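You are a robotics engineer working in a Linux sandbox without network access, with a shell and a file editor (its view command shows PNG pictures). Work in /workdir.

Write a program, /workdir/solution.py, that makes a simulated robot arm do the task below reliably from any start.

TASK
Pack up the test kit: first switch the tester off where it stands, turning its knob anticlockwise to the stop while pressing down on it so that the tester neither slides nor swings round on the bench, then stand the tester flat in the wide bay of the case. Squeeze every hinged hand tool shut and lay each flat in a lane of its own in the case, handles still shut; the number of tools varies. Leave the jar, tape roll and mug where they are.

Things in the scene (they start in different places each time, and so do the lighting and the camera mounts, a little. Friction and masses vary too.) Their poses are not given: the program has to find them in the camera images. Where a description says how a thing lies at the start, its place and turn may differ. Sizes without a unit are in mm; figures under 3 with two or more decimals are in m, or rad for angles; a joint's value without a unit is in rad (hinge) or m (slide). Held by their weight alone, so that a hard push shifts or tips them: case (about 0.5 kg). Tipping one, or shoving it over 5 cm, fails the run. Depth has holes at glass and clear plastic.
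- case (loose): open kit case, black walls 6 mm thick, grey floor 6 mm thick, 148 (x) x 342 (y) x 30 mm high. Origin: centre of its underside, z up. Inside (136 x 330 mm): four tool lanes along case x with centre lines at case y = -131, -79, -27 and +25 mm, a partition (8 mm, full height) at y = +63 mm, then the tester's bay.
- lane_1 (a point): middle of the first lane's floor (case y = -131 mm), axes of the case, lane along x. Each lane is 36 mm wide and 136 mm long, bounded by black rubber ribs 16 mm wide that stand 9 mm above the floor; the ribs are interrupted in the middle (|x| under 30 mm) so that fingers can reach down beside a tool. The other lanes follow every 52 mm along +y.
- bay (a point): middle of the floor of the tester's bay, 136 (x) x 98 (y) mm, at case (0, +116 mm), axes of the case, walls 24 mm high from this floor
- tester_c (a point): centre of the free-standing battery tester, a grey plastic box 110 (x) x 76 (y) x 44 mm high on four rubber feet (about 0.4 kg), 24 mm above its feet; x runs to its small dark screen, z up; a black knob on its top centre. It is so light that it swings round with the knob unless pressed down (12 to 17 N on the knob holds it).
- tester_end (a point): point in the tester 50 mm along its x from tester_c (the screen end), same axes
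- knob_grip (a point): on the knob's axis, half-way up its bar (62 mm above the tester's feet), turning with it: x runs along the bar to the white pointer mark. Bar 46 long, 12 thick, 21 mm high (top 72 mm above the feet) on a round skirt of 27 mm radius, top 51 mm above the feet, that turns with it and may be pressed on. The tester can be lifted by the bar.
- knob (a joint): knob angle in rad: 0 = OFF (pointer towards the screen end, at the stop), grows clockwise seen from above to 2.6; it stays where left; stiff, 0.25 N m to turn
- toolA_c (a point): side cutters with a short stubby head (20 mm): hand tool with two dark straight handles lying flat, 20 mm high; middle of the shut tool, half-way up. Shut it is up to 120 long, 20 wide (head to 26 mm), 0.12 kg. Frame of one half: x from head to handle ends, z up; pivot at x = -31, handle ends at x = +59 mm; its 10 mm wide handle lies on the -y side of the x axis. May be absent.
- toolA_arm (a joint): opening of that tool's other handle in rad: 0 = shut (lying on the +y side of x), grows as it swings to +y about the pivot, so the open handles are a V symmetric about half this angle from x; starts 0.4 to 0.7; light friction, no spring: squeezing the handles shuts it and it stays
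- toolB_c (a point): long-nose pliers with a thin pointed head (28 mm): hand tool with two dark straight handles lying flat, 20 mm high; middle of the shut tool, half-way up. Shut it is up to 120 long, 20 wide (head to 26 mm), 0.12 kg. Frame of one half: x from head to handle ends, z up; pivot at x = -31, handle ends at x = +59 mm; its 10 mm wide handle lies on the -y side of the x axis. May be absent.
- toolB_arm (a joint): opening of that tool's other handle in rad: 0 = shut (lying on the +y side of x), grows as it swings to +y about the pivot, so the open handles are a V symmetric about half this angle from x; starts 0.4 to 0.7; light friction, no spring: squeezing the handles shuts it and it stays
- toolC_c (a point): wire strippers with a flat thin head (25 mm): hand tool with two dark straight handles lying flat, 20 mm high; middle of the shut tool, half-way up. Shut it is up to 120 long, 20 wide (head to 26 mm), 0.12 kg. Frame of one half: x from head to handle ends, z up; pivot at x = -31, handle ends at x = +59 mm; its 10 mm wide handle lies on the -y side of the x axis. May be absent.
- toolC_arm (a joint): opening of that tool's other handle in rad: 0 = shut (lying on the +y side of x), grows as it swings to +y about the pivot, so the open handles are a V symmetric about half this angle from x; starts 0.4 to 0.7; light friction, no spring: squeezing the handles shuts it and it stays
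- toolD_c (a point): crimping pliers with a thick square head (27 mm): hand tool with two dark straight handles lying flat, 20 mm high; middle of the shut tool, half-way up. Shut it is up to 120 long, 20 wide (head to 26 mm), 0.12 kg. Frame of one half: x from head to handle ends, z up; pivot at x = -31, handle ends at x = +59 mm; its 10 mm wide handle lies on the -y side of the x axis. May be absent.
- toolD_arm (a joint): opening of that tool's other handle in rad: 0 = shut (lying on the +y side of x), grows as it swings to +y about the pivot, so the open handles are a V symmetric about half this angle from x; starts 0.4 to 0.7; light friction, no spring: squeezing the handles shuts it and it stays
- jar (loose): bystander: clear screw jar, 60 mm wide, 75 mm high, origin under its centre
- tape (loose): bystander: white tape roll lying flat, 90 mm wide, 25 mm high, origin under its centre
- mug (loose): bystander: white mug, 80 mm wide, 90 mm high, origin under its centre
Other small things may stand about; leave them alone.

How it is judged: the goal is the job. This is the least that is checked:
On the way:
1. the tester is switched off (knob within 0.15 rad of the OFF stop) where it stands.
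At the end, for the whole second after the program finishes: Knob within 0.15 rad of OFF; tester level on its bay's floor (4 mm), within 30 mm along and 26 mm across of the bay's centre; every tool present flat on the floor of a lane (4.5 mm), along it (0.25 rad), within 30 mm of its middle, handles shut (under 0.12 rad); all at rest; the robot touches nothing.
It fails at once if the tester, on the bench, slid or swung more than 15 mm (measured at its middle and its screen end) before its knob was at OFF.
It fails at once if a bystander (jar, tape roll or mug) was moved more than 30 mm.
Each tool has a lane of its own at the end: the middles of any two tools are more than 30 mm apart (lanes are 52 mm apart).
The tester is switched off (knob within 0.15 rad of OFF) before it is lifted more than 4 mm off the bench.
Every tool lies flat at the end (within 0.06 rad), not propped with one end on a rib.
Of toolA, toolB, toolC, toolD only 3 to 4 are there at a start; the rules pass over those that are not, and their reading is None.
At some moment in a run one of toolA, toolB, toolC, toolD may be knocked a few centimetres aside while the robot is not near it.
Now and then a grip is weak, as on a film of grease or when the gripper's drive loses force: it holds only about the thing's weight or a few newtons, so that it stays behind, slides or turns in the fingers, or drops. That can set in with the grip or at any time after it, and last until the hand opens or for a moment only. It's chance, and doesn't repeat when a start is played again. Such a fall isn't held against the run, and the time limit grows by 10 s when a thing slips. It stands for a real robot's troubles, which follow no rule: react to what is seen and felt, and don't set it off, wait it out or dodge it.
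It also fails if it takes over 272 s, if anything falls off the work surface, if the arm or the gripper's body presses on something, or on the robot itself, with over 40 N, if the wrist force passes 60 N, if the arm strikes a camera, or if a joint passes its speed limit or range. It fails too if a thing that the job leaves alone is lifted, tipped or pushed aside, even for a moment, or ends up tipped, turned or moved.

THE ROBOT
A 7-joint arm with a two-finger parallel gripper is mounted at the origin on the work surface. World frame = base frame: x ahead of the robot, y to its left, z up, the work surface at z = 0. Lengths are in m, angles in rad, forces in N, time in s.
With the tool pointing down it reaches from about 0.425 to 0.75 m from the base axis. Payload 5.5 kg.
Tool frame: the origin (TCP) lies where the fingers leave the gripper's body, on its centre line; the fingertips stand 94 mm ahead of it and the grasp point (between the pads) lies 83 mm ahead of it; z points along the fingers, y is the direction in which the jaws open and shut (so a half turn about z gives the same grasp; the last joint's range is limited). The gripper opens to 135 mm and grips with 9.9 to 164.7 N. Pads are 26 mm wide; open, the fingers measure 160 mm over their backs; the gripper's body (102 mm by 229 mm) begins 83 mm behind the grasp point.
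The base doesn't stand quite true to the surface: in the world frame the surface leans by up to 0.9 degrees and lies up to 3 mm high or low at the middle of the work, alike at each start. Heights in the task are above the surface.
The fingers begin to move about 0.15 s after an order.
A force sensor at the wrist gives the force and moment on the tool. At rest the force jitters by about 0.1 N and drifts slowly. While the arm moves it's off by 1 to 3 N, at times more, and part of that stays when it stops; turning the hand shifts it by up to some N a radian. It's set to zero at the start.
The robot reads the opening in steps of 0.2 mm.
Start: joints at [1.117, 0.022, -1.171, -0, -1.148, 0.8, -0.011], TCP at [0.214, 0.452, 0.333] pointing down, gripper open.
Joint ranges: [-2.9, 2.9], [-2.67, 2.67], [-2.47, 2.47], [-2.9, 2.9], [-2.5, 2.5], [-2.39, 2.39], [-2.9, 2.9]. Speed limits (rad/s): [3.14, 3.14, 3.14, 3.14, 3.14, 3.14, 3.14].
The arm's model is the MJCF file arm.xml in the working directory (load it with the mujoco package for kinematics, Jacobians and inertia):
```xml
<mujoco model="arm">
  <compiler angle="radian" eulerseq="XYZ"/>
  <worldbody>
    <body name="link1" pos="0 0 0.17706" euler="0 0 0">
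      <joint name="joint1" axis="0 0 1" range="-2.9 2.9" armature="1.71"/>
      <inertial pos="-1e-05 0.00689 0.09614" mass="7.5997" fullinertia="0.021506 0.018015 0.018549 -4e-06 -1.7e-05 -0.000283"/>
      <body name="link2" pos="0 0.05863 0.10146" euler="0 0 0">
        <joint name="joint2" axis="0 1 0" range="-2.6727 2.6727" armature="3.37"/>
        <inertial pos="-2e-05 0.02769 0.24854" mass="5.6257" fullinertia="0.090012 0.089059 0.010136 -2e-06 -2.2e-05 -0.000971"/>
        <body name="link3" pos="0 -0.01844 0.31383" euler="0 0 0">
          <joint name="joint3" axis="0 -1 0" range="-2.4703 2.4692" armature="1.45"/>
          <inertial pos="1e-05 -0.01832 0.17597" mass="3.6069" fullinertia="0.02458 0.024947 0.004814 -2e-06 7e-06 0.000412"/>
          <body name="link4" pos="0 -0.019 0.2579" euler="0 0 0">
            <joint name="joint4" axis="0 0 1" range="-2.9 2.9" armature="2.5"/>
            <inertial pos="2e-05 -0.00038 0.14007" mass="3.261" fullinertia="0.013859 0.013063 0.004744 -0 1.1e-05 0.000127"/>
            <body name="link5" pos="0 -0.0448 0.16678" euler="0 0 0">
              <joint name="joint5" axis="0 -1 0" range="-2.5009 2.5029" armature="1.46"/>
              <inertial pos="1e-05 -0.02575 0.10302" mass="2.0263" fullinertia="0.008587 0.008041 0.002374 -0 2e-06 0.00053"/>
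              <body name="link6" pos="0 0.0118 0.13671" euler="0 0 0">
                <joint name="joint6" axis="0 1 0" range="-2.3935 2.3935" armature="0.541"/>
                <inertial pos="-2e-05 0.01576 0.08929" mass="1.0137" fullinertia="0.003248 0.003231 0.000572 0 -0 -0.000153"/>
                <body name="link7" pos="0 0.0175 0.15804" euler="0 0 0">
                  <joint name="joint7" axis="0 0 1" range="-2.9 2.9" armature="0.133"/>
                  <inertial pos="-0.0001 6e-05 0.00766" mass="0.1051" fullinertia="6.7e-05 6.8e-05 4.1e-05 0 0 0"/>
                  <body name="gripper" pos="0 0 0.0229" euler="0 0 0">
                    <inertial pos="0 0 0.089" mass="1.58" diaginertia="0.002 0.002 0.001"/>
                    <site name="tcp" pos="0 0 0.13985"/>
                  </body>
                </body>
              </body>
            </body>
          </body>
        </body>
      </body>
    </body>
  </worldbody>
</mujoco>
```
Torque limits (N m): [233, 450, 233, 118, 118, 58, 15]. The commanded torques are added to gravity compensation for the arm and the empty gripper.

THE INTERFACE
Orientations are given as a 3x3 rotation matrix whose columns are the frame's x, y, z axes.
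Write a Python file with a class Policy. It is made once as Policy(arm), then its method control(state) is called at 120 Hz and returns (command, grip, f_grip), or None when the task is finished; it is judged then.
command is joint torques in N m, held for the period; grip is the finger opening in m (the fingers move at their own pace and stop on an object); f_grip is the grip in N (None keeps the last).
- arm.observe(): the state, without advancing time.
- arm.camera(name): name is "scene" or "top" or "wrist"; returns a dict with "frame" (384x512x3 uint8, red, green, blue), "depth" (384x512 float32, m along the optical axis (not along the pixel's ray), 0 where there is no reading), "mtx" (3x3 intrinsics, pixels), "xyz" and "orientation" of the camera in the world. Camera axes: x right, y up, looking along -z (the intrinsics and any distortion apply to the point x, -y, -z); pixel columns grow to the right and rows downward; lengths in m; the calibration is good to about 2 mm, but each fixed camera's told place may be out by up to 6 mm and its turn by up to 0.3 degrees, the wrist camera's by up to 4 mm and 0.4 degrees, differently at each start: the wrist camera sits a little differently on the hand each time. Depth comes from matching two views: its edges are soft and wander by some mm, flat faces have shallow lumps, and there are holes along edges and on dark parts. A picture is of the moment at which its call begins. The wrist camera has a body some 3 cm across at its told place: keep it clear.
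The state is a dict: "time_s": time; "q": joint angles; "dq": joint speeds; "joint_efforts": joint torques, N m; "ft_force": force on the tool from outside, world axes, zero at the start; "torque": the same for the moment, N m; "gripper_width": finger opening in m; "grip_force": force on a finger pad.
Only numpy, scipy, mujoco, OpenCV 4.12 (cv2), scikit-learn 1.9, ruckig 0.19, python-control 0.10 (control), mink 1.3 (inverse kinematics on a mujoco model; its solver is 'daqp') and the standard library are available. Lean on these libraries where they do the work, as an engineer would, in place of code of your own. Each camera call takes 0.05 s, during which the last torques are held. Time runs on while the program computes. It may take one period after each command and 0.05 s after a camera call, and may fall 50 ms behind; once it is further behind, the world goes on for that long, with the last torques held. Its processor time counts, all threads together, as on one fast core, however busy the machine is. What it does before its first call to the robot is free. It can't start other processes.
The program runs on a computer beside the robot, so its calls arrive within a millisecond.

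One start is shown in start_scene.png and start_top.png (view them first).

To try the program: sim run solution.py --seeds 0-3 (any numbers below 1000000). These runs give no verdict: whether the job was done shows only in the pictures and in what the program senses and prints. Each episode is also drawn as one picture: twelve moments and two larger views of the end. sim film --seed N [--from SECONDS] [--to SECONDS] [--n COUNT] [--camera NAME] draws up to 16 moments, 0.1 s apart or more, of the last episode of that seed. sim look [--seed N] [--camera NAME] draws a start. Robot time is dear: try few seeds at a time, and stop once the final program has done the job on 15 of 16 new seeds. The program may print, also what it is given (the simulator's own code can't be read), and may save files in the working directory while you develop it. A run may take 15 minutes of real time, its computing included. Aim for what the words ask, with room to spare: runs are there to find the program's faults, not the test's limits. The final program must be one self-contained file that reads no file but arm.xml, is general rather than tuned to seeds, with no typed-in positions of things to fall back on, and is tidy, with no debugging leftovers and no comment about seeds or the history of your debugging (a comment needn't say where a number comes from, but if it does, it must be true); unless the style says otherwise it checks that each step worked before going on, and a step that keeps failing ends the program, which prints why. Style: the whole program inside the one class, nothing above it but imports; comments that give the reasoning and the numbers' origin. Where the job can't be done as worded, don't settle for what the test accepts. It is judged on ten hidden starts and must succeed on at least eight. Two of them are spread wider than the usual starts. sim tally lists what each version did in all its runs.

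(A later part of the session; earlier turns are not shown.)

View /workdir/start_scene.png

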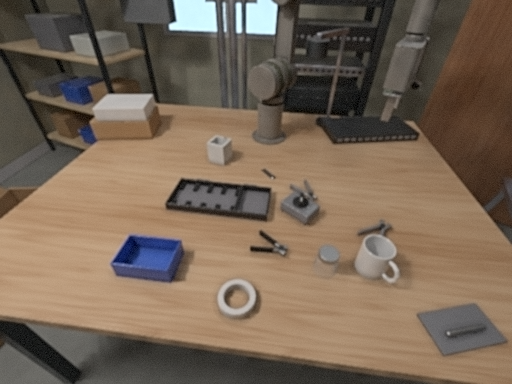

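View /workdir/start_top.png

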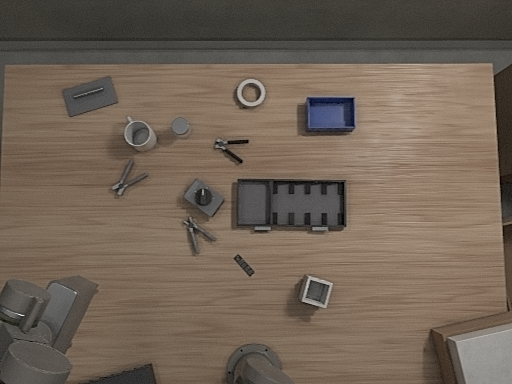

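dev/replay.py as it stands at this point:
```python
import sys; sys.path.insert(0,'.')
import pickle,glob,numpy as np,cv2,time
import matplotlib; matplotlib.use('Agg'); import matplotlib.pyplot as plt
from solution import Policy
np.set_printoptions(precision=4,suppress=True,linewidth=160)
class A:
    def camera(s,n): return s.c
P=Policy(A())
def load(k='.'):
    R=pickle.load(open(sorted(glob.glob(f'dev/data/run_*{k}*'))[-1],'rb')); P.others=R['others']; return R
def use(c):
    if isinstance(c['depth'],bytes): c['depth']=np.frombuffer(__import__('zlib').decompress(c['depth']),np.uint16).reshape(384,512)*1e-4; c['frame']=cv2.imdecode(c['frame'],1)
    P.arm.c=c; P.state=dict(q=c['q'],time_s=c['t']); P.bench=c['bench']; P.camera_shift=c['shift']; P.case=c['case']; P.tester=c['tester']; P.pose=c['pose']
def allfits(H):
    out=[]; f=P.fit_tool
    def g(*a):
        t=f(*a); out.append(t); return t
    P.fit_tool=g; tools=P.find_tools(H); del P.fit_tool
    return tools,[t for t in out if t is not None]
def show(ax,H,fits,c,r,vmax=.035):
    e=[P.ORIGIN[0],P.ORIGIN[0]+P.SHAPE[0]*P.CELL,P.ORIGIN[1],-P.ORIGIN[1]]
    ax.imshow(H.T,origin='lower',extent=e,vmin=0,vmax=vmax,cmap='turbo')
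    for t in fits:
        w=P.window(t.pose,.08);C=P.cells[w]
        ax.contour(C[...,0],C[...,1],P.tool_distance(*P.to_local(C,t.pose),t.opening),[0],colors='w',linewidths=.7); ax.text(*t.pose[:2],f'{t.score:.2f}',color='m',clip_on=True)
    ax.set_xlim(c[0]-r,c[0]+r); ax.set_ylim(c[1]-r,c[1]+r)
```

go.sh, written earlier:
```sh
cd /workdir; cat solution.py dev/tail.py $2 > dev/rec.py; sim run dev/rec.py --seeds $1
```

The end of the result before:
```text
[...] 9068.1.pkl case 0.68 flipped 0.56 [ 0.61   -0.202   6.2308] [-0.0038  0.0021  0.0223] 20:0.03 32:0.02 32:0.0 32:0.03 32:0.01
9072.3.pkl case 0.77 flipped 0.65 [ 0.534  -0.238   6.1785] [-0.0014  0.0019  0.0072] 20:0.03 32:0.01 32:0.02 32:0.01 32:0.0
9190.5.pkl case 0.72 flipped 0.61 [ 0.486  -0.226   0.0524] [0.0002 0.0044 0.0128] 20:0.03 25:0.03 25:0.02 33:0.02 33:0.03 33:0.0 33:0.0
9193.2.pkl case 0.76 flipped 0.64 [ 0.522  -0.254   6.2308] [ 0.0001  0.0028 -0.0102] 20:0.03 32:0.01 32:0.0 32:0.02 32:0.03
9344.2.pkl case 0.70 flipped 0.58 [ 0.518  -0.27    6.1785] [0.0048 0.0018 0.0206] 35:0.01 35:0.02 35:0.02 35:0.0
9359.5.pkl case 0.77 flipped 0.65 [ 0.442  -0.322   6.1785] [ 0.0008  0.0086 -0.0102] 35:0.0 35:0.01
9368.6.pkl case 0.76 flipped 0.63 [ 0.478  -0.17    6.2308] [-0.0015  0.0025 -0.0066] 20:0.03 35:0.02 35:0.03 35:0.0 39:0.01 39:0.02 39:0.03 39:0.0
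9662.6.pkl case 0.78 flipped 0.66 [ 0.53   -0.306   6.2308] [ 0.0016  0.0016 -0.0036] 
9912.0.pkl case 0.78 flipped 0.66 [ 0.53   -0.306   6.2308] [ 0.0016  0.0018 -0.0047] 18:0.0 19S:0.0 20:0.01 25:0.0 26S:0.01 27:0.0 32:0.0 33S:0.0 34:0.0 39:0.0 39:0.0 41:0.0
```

```bash
cd /workdir; cat > dev/inj2.py <<'EOF'

def _inject(s, r, st):
    if not hasattr(s, 'irng'):
        s.irng = np.random.default_rng(); s.t_grip = None; s.cnt = dict(knob=0, tester=0, tool=0); s.ev = None; s.n_grip = 0; s.fire = None
    t = st['time_s']; tau, w, f = r
    if w > 0: s.t_grip = None; s.ev = None; s.fire = None
    elif s.t_grip is None and st['grip_force'] > 30:
        s.t_grip = t; s.n_grip += 1; s.w0 = st['gripper_width']
        k = 'knob' if s.n_grip == 1 else 'tester' if s.w0 < .015 else 'tool'
        if k == 'knob' and s.irng.random() < .5: s.ev = 'knob'; s.fire = t + 1.3; print('INJECT knob')
        if k == 'tester' and not s.cnt[k] and s.pose[2] < .052: pass
        elif k == 'tester' and not s.cnt[k]: s.ev = k; s.thr = s.irng.uniform(.15, .25)
        if k == 'tool' and s.cnt[k] < 2 and s.w0 < .03 and not s.near_case(s.pose): s.ev = k; s.thr = s.irng.uniform(-.05, .22)
    if s.ev in ('tester', 'tool') and s.fire is None and s.near_case(s.pose, .09) and s.to_local(s.pose, s.case)[1] < s.thr:
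        s.fire = t; s.cnt[s.ev] += 1; print(f'INJECT drop {s.ev} at {t:.1f}', np.round(s.to_local(s.pose, s.case), 3))
    if s.fire and s.fire < t < s.fire + (.25 if s.ev != 'knob' else 5): w = s.w0 + .004
    return tau, w, f
Policy.inject = _inject
EOF
bash dev/go.sh 14-17 dev/inj2.py > o.txt; cat o.txt | cut -c1-220
```

```text
seed 14: ran (207.37 s, 11.67 s of it while the program computed)
  peaks (forces smoothed over 0.04 s; joint_speed as a share of its limit): {'wrist_N': 23.02, 'joint_speed': 0.57}
  printed:
       9.8 s  DBG [(0.98, 0.45, 20.1, '', 0.01), (0.97, 0.65, 20.1, '', 0.0), (0.97, 0.67, 20.2, '', -0.0), (0.97, 0.39, 20.2, '', 0.0)] next 0.72
       9.8 s  found the case, the tester and 4 tools
      17.0 s  camera corrected by [ 1.9 -1.7] mm
    INJECT knob
      24.1 s  the bar is prising the fingers open
      25.7 s  knob from 2.02 to 1.65 rad; tester slid 0.2 mm and swung -0.001 rad
      34.6 s  knob from 2.02 to -0.01 rad; tester slid 0.6 mm and swung -0.001 rad
      41.2 s  hold -1.4 -0.0
    INJECT drop tester at 42.1 [0.037 0.211]
      43.1 s  the tester slipped out of the fingers
      54.0 s  hold -1.7 0.1
      54.9 s  hold -1.7 0.2
      60.2 s  the tester stands in its bay, switched off
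      60.2 s  DBG [(0.96, 0.68, 20.0, '', 0.01)] next 0.00
      63.3 s  DBG [(0.98, 0.45, 20.1, '', 0.0), (0.97, 0.68, 20.0, '', -0.01)] next 0.44
      67.1 s  hold -2.4 3.2
    INJECT drop tool at 69.2 [0.109 0.019]
      70.0 s  the tool slipped out of the fingers
      71.1 s  DBG [(0.97, 0.04, 52.3, 'SIDE', 0.27)] next 0.00
      74.8 s  DBG [(0.94, 0.66, 20.0, '', 0.0), (0.93, 0.05, 49.6, 'SIDE', 0.27)] next 0.58
      74.8 s  a tool lies badly at case (0.024, -0.091): open 0.05 rad, 50 mm high
      78.7 s  DBG [(0.97, 0.03, 52.4, 'SIDE', 0.28)] next 0.00
      78.7 s  a tool lies badly at case (0.033, -0.088): open 0.03 rad, 52 mm high
      84.5 s  setting the tool down on the bench
      91.7 s  DBG [(0.98, 0.0, 20.5, 'SIDE', -0.09)] next 0.00
      93.4 s  DBG [(0.98, 0.0, 20.5, 'SIDE', -0.09), (0.94, 0.66, 19.9, '', -0.0)] next 0.59
      95.0 s  DBG [(0.95, 0.0, 20.4, 'SIDE', -0.08)] next 0.00
      95.0 s  rolling a tool off its side
     110.6 s  DBG [(0.98, 0.01, 20.2, '', 0.0)] next 0.00
     110.6 s  DBG [(0.98, 0.01, 20.2, '', 0.0), (0.94, 0.66, 19.9, '', -0.0)] next 0.59
     113.0 s  DBG [(0.98, 0.0, 20.0, '', 0.0)] next 0.00
     117.0 s  hold 0.5 -0.6
    INJECT drop tool at 117.3 [-0.163 -0.159]
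     118.0 s  the tool slipped out of the fingers
     119.5 s  DBG [(0.95, 0.01, 20.4, 'SIDE', 0.01)] next 0.00
     120.6 s  DBG [(0.95, 0.03, 20.5, 'SIDE', -0.01), (0.95, 0.66, 20.0, '', 0.0)] next 0.59
     122.2 s  DBG [(0.99, 0.0, 20.4, 'SIDE', -0.08)] next 0.00
     124.8 s  setting the tool down on the bench
     131.1 s  DBG [(0.98, 0.0, 20.5, 'SIDE', -0.08)] next 0.58
     132.5 s  DBG [(0.96, 0.0, 20.5, 'SIDE', -0.08), (0.94, 0.66, 20.0, '', 0.0)] next 0.61
     134.1 s  DBG [(0.98, 0.0, 20.3, 'SIDE', -0.09)] next 0.00
     134.1 s  rolling a tool off its side
     149.8 s  DBG [(0.98, 0.0, 20.1, '', -0.0)] next 0.00
     151.6 s  DBG [(0.96, 0.0, 20.1, '', -0.01), (0.94, 0.66, 20.0, '', 0.0)] next 0.63
     153.3 s  DBG [(0.98, 0.0, 20.1, '', 0.01)] next 0.00
     157.2 s  hold 0.8 -0.5
     158.4 s  hold 0.6 -0.6
     162.8 s  DBG [(0.98, 0.03, 26.0, '', -0.0), (0.94, 0.66, 20.0, '', -0.0)] next 0.63
     166.2 s  DBG [(0.98, 0.41, 20.1, '', -0.0)] next 0.00
     170.2 s  hold 0.0 -2.7
     174.3 s  hold -0.0 -2.5
     179.3 s  DBG [(1.0, 0.01, 26.1, '', -0.01), (0.98, 0.03, 26.0, '', 0.0), (0.94, 0.66, 20.0, '', 0.0)] next 0.62
     181.1 s  DBG [(0.96, 0.66, 20.1, '', -0.0)] next 0.00
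     185.0 s  hold -3.0 2.2
     187.2 s  hold -2.9 2.2
     191.4 s  DBG [(1.0, 0.0, 26.1, '', -0.0), (0.99, 0.02, 26.1, '', -0.01), (0.98, 0.03, 26.1, '', 0.0)] next 0.36
     193.9 s  DBG [(0.97, 0.67, 20.1, '', -0.0)] next 0.00
     197.8 s  hold -5.1 3.3
     200.0 s  hold -4.9 3.3
     204.5 s  DBG [(1.0, 0.0, 26.0, '', -0.0), (1.0, 0.01, 26.1, '', -0.0), (0.99, 0.02, 26.2, '', -0.01), (0.98, 0.03, 26.0, '', -0.0)] next 0.00
     204.5 s  4 tools lie shut in their lanes
     206.0 s  the tester stands in its bay, switched off
     206.0 s  the kit is packed
    dev/data/run_1799220340.4.pkl friction [1.08 1.08 1.12 1.6  1.09 1.07 1.07] bench [-0.00745393 -0.0028103   0.00354296]
seed 15: ran (128.69 s, 7.62 s of it while the program computed)
  peaks (forces smoothed over 0.04 s; joint_speed as a share of its limit): {'wrist_N': 28.53, 'joint_speed': 0.54}
  printed:
       9.8 s  DBG [(0.98, 0.48, 20.2, '', 0.0), (0.98, 0.48, 20.1, '', -0.0), (0.98, 0.56, 20.1, '', 0.01), (0.95, 0.63, 20.2, '', -0.02)] next 0.68
       9.8 s  found the case, the tester and 4 tools
      18.8 s  camera corrected by [0.7 2.8] mm
      29.7 s  knob from 1.89 to -0.01 rad; tester slid 0.5 mm and swung 0.010 rad
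      38.7 s  hold -1.8 -0.0
    INJECT drop tester at 40.7 [0.017 0.154]
      41.7 s  the tester slipped out of the fingers
      44.6 s  the tester stands in its bay, switched off
      44.6 s  DBG [] next 0.36
      47.0 s  DBG [(0.98, 0.58, 20.0, '', -0.01), (0.98, 0.49, 20.1, '', 0.0), (0.96, 0.65, 20.2, '', -0.01)] next 0.00
      51.8 s  hold -2.0 3.3
    INJECT drop tool at 53.5 [0.123 0.067]
      54.5 s  the tool slipped out of the fingers
      56.2 s  DBG [(0.99, 0.06, 44.1, '', -0.26)] next 0.00
      57.2 s  DBG [(0.99, 0.06, 43.5, '', -0.24)] next 0.00
      58.3 s  DBG [(1.0, 0.06, 44.9, '', -0.28)] next 0.00
    INJECT drop tool at 61.6 [ 0.121 -0.019]
      63.6 s  hold -5.4 -5.5
      65.1 s  hold -5.5 -5.5
      66.3 s  the tool stopped 9 mm short of the floor
      66.3 s  setting the tool down on the bench
      71.7 s  DBG [(1.0, 0.0, 20.2, '', -0.01)] next 0.00
      73.3 s  DBG [(0.98, 0.05, 20.0, '', -0.01)] next 0.00
      74.8 s  DBG [(1.0, 0.01, 20.1, '', -0.01)] next 0.00
      78.7 s  hold 1.5 3.5
      80.0 s  hold 1.5 3.5
      84.0 s  DBG [(1.0, 0.03, 26.0, '', 0.0)] next 0.00
      87.2 s  DBG [(0.97, 0.48, 20.1, '', 0.0), (0.96, 0.65, 20.1, '', -0.0)] next 0.00
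      91.3 s  hold -2.2 3.3
      95.6 s  hold -1.9 3.3
     100.3 s  DBG [(1.0, 0.03, 26.0, '', 0.01), (0.98, 0.01, 26.2, '', -0.0)] next 0.00
     102.5 s  DBG [(0.97, 0.58, 20.2, '', -0.0)] next 0.00
     106.3 s  hold -3.2 3.2
     108.6 s  hold -3.1 3.3
     113.1 s  DBG [(1.0, 0.01, 26.1, '', 0.0), (0.99, 0.03, 26.1, '', 0.0), (0.99, 0.02, 26.1, '', 0.0)] next 0.37
     115.3 s  DBG [(0.97, 0.64, 20.1, '', 0.0)] next 0.00
     119.2 s  hold -4.4 3.3
     121.4 s  hold -4.3 3.4
     125.9 s  DBG [(1.0, 0.01, 26.1, '', 0.0), (1.0, 0.03, 26.3, '', -0.0), (1.0, 0.0, 26.1, '', 0.0), (0.98, 0.01, 26.2, '', -0.0)] next 0.00
     125.9 s  4 tools lie shut in their lanes
     127.3 s  the tester stands in its bay, switched off
     127.3 s  the kit is packed
    dev/data/run_1799220263.1.pkl friction [1.09 1.05 1.11 1.57 1.11 1.06 1.08] bench [-0.00748347 -0.00282285  0.00354299]
seed 16: ran (138.66 s, 8.12 s of it while the program computed)
  peaks (forces smoothed over 0.04 s; joint_speed as a share of its limit): {'wrist_N': 24.91, 'joint_speed': 0.54}
  printed:
       9.8 s  DBG [(0.97, 0.57, 20.2, '', -0.0), (0.97, 0.52, 20.2, '', -0.01), (0.96, 0.61, 20.1, '', -0.0), (0.76, 0.06, 51.3, 'SIDE', -0.17)] next 0.61
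       9.8 s  found the case, the tester and 3 tools
      17.4 s  camera corrected by [ 2.6 -0.8] mm
    INJECT knob
      24.6 s  the bar is prising the fingers open
      26.4 s  knob from 1.03 to 0.40 rad; tester slid 0.1 mm and swung -0.003 rad
      34.1 s  knob from 1.03 to -0.02 rad; tester slid 0.2 mm and swung -0.005 rad
      41.1 s  hold 0.0 0.3
    INJECT drop tester at 42.0 [-0.047  0.184]
      43.0 s  the tester slipped out of the fingers
      51.5 s  hold -0.4 0.1
      52.3 s  hold -0.4 0.1
      57.9 s  the tester stands in its bay, switched off
      57.9 s  DBG [(0.98, 0.58, 20.2, '', -0.01)] next 0.00
      60.3 s  DBG [(0.98, 0.58, 20.1, '', 0.0)] next 0.00
      64.0 s  hold -3.6 3.2
    INJECT drop tool at 65.6 [-0.133  0.067]
      66.3 s  the tool slipped out of the fingers
      67.7 s  DBG [(0.99, 0.0, 20.1, '', 0.01)] next 0.35
      68.7 s  DBG [(0.98, 0.0, 20.1, '', 0.01)] next 0.38
      69.9 s  DBG [(1.0, 0.01, 20.1, '', 0.0)] next 0.00
    INJECT drop tool at 72.5 [-0.126 -0.004]
      73.5 s  hold 0.3 -7.0
      75.0 s  hold 0.2 -7.1
      76.1 s  the tool stopped 10 mm short of the floor
      76.1 s  setting the tool down on the bench
      81.7 s  DBG [(1.0, 0.0, 20.2, '', 0.04)] next 0.00
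      83.2 s  DBG [(0.99, 0.0, 20.2, '', 0.02)] next 0.54
      84.5 s  DBG [(1.0, 0.01, 20.1, '', 0.0)] next 0.00
      88.3 s  hold 0.9 3.7
      89.7 s  hold 1.1 3.6
      93.8 s  DBG [(1.0, 0.03, 26.2, '', 0.0)] next 0.55
      96.0 s  DBG [(0.98, 0.53, 20.1, '', -0.0), (0.95, 0.62, 20.1, '', -0.01)] next 0.00
     100.0 s  hold -2.9 3.3
     102.7 s  hold -3.1 3.2
     107.2 s  DBG [(1.0, 0.0, 26.2, 'SIDE', -0.11), (0.99, 0.03, 26.1, '', 0.0)] next 0.57
     107.2 s  a tool lies badly at case (-0.012, -0.079): open 0.00 rad, 26 mm high
     108.3 s  DBG [(1.0, 0.01, 26.1, '', -0.0), (0.98, 0.01, 26.0, '', 0.0)] next 0.00
     108.3 s  the tool is not where it was
     108.3 s  DBG [(1.0, 0.01, 26.1, '', -0.0), (0.98, 0.01, 26.0, '', 0.0)] next 0.57
     111.2 s  DBG [(0.97, 0.61, 20.1, '', 0.0)] next 0.00
     115.3 s  hold -3.4 3.3
     118.0 s  hold -3.3 3.2
     122.2 s  DBG [(0.99, 0.03, 26.2, '', -0.0), (0.99, 0.0, 26.1, '', -0.0), (0.98, 0.02, 26.1, '', -0.01)] next 0.59
     133.7 s  DBG [(1.0, 0.0, 26.0, '', 0.0), (1.0, 0.02, 26.1, '', 0.0), (0.98, 0.01, 26.1, '', -0.0)] next 0.63
     133.7 s  3 tools lie shut in their lanes
     137.3 s  the tester stands in its bay, switched off
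     137.3 s  the kit is packed
    dev/data/run_1799220271.0.pkl friction [1.12 1.09 1.09 1.6  1.09 1.09 1.08] bench [-0.00735885 -0.00275462  0.00346067]
seed 17: ran (179.25 s, 10.87 s of it while the program computed)
  peaks (forces smoothed over 0.04 s; joint_speed as a share of its limit): {'wrist_N': 23.46, 'joint_speed': 0.54}
  printed:
       9.8 s  DBG [(0.98, 0.52, 20.2, '', -0.0), (0.98, 0.5, 20.2, '', -0.0), (0.98, 0.46, 20.1, '', 0.0), (0.97, 0.66, 20.2, '', -0.01), (0.76, 0.06, 51.8, 'SIDE', -0.22)] next 0.54
       9.8 s  found the case, the tester and 4 tools
      17.2 s  camera corrected by [-1.8 -0.9] mm
    INJECT knob
      24.5 s  the bar is prising the fingers open
      26.4 s  knob from 1.44 to 1.06 rad; tester slid 0.3 mm and swung -0.003 rad
      34.6 s  knob from 1.44 to -0.02 rad; tester slid 0.3 mm and swung -0.006 rad
      40.9 s  hold -1.1 0.3
    INJECT drop tester at 41.8 [0.164 0.145]
      42.8 s  the tester slipped out of the fingers
      52.1 s  hold -0.6 0.2
      52.7 s  hold -0.5 0.2
      58.0 s  the tester stands in its bay, switched off
      58.0 s  DBG [] next 0.00
      59.6 s  DBG [(0.98, 0.53, 20.2, '', -0.0), (0.97, 0.51, 20.1, '', -0.0)] next 0.00
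      63.5 s  hold -4.5 2.4
    INJECT drop tool at 65.7 [ 0.12 -0.04]
      66.7 s  the tool slipped out of the fingers
      67.8 s  DBG [(0.98, 0.04, 49.6, '', 0.24)] next 0.00
      69.1 s  DBG [(0.94, 0.05, 49.7, '', 0.27)] next 0.00
      69.1 s  a tool lies badly at case (0.024, -0.105): open 0.05 rad, 50 mm high
      70.2 s  DBG [(0.96, 0.03, 49.6, '', 0.22)] next 0.00
      70.2 s  a tool lies badly at case (0.029, -0.103): open 0.03 rad, 50 mm high
      74.9 s  hold -1.1 -1.3
      75.6 s  hold -0.9 -1.4
      79.7 s  DBG [(1.0, 0.03, 26.2, '', -0.0)] next 0.40
      81.9 s  DBG [(0.98, 0.47, 20.1, '', -0.0)] next 0.68
      85.5 s  hold 3.4 -0.9
    INJECT drop tool at 87.1 [0.117 0.118]
      87.8 s  the tool slipped out of the fingers
      88.9 s  DBG [(1.0, 0.02, 26.2, '', -0.0)] next 0.55
      89.7 s  DBG [(1.0, 0.03, 26.1, '', -0.0)] next 0.58
      93.0 s  DBG [(0.97, 0.67, 20.2, '', -0.0)] next 0.00
      97.0 s  hold 5.1 2.9
     100.9 s  hold 4.9 2.9
     105.3 s  DBG [(1.0, 0.01, 26.2, '', -0.01), (1.0, 0.03, 26.2, '', -0.01), (0.92, 0.0, 20.5, 'SIDE', -0.06)] next 0.59
     108.0 s  DBG [(0.97, 0.51, 20.2, '', -0.01)] next 0.00
     111.7 s  hold 0.8 -2.2
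     115.0 s  hold 0.7 -2.1
     119.6 s  DBG [(1.0, 0.01, 26.2, '', -0.01), (1.0, 0.03, 26.2, '', -0.0), (0.99, 0.01, 26.4, '', 0.0), (0.93, 0.0, 20.6, 'SIDE', -0.06)] next 0.00
     130.0 s  DBG [(1.0, 0.0, 26.1, '', 0.0), (1.0, 0.01, 26.2, '', 0.0), (0.99, 0.01, 26.2, '', 0.0), (0.97, 0.0, 20.6, 'SIDE', -0.09)] next 0.51
     134.8 s  DBG [(0.98, 0.0, 20.4, 'SIDE', -0.08), (0.97, 0.01, 26.2, '', 0.0), (0.9, 0.01, 26.1, 'SIDE', -0.05)] next 0.00
     138.2 s  setting the tool down on the bench
     144.5 s  DBG [(1.0, 0.0, 26.1, '', 0.0), (1.0, 0.0, 26.3, '', -0.01), (0.99, 0.02, 26.2, '', -0.0), (0.94, 0.0, 20.6, 'SIDE', 0.0)] next 0.00
     145.9 s  DBG [(1.0, 0.03, 26.2, '', 0.0), (1.0, 0.05, 26.3, '', 0.02), (1.0, 0.01, 26.3, '', 0.0), (0.94, 0.0, 20.6, 'SIDE', 0.0)] next 0.00
     147.6 s  DBG [(0.94, 0.0, 20.4, 'SIDE', -0.0)] next 0.72
     147.6 s  rolling a tool off its side
     162.9 s  DBG [(1.0, 0.0, 26.1, '', 0.0), (0.99, 0.01, 26.1, '', 0.0), (0.98, 0.0, 26.0, '', -0.01), (0.97, 0.01, 20.2, '', 0.0)] next 0.51
     164.6 s  DBG [(1.0, 0.02, 26.2, '', -0.01), (1.0, 0.03, 26.1, '', -0.01), (0.99, 0.01, 26.3, '', 0.01), (0.97, 0.01, 20.2, '', 0.0)] next 0.00
     166.3 s  DBG [(0.98, 0.01, 20.0, '', -0.0)] next 0.69
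     170.5 s  hold 0.2 -0.4
     171.8 s  hold 0.1 -0.4
     176.5 s  DBG [(1.0, 0.02, 26.3, '', -0.01), (1.0, 0.03, 26.1, '', -0.01), (1.0, 0.0, 26.3, '', 0.0), (0.98, 0.0, 26.2, '', -0.0)] next 0.00
     176.5 s  4 tools lie shut in their lanes
     177.9 s  the tester stands in its bay, switched off
     177.9 s  the kit is packed
    dev/data/run_1799220316.1.pkl friction [1.09 1.06 1.12 1.6  1.09 1.07 1.08] bench [-0.0074723  -0.00282956  0.00347495]
seed 14 drawn, picture: /workdir/pics/film_21_14.png
seed 15 drawn, picture: /workdir/pics/film_21_15.png
seed 16 drawn, picture: /workdir/pics/film_21_16.png
seed 17 drawn, picture: /workdir/pics/film_21_17.png
4 run
```

```bash
cd /workdir; cat > dev/v7.py <<'EOF'
from replay import *
P.say=lambda *a:None
fig,A=plt.subplots(2,3,figsize=(20,11))
for a,(k,tt) in zip(A,[('0271',107.2),('0316',134.8)]):
    R=load(k); S=R['shots']; c=min(S,key=lambda c:abs(c['t']-tt)); use(c)
    H=P.height_map(P.bench_points()[0]); tools,fits=allfits(H); print([(round(float(t.score),3),t.on_side,np.round(P.to_local(t.pose,P.case),3),round(t.pose[2],2)) for t in fits])
    t=[t for t in tools if t.on_side and t.highest>.024]; t=t[0] if t else tools[0]
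    show(a[0],H,[t],t.pose,.1); x,y=P.to_local(P.cells,t.pose); m=(abs(x)<.075)&(abs(y)<.007); a[1].plot(x[m],H[m],'.'); a[2].imshow(c['frame'])
plt.tight_layout();plt.savefig('m.png',dpi=80)
EOF
python dev/v7.py
```

View /workdir/m.png

View /workdir/pics/film_21_14.png

```text
[(0.993, False, array([ 0.001, -0.132]), np.float64(3.1)), (0.98, False, array([ 0.001, -0.079]), np.float64(3.11)), (0.98, False, array([ 0.001, -0.079]), np.float64(3.11)), (0.993, False, array([ 0.001, -0.132]), np.float64(3.1)), (0.993, False, array([ 0.001, -0.132]), np.float64(3.1)), (0.811, False, array([ 0.02 , -0.132]), np.float64(6.22)), (0.811, False, array([ 0.02 , -0.132]), np.float64(6.22)), (0.98, False, array([ 0.   , -0.079]), np.float64(3.11)), (0.98, False, array([ 0.001, -0.079]), np.float64(9.39)), (0.98, False, array([ 0.001, -0.079]), np.float64(9.39)), (0.878, False, array([-0.026, -0.132]), np.float64(6.24)), (0.963, False, array([ 0.005, -0.079]), np.float64(3.1)), (0.813, False, array([ 0.031, -0.132]), np.float64(3.1)), (0.97, True, array([-0.015, -0.079]), np.float64(6.24))]
[(0.986, True, array([ 0.139, -0.006]), np.float64(2.98)), (0.946, True, array([ 0.14 , -0.006]), np.float64(6.11)), (0.95, True, array([ 0.156, -0.008]), np.float64(2.97)), (0.933, True, array([ 0.139, -0.006]), np.float64(6.11)), (0.217, False, array([ 0.042, -0.075]), np.float64(7.79)), (0.217, False, array([ 0.042, -0.075]), np.float64(7.79))]
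```

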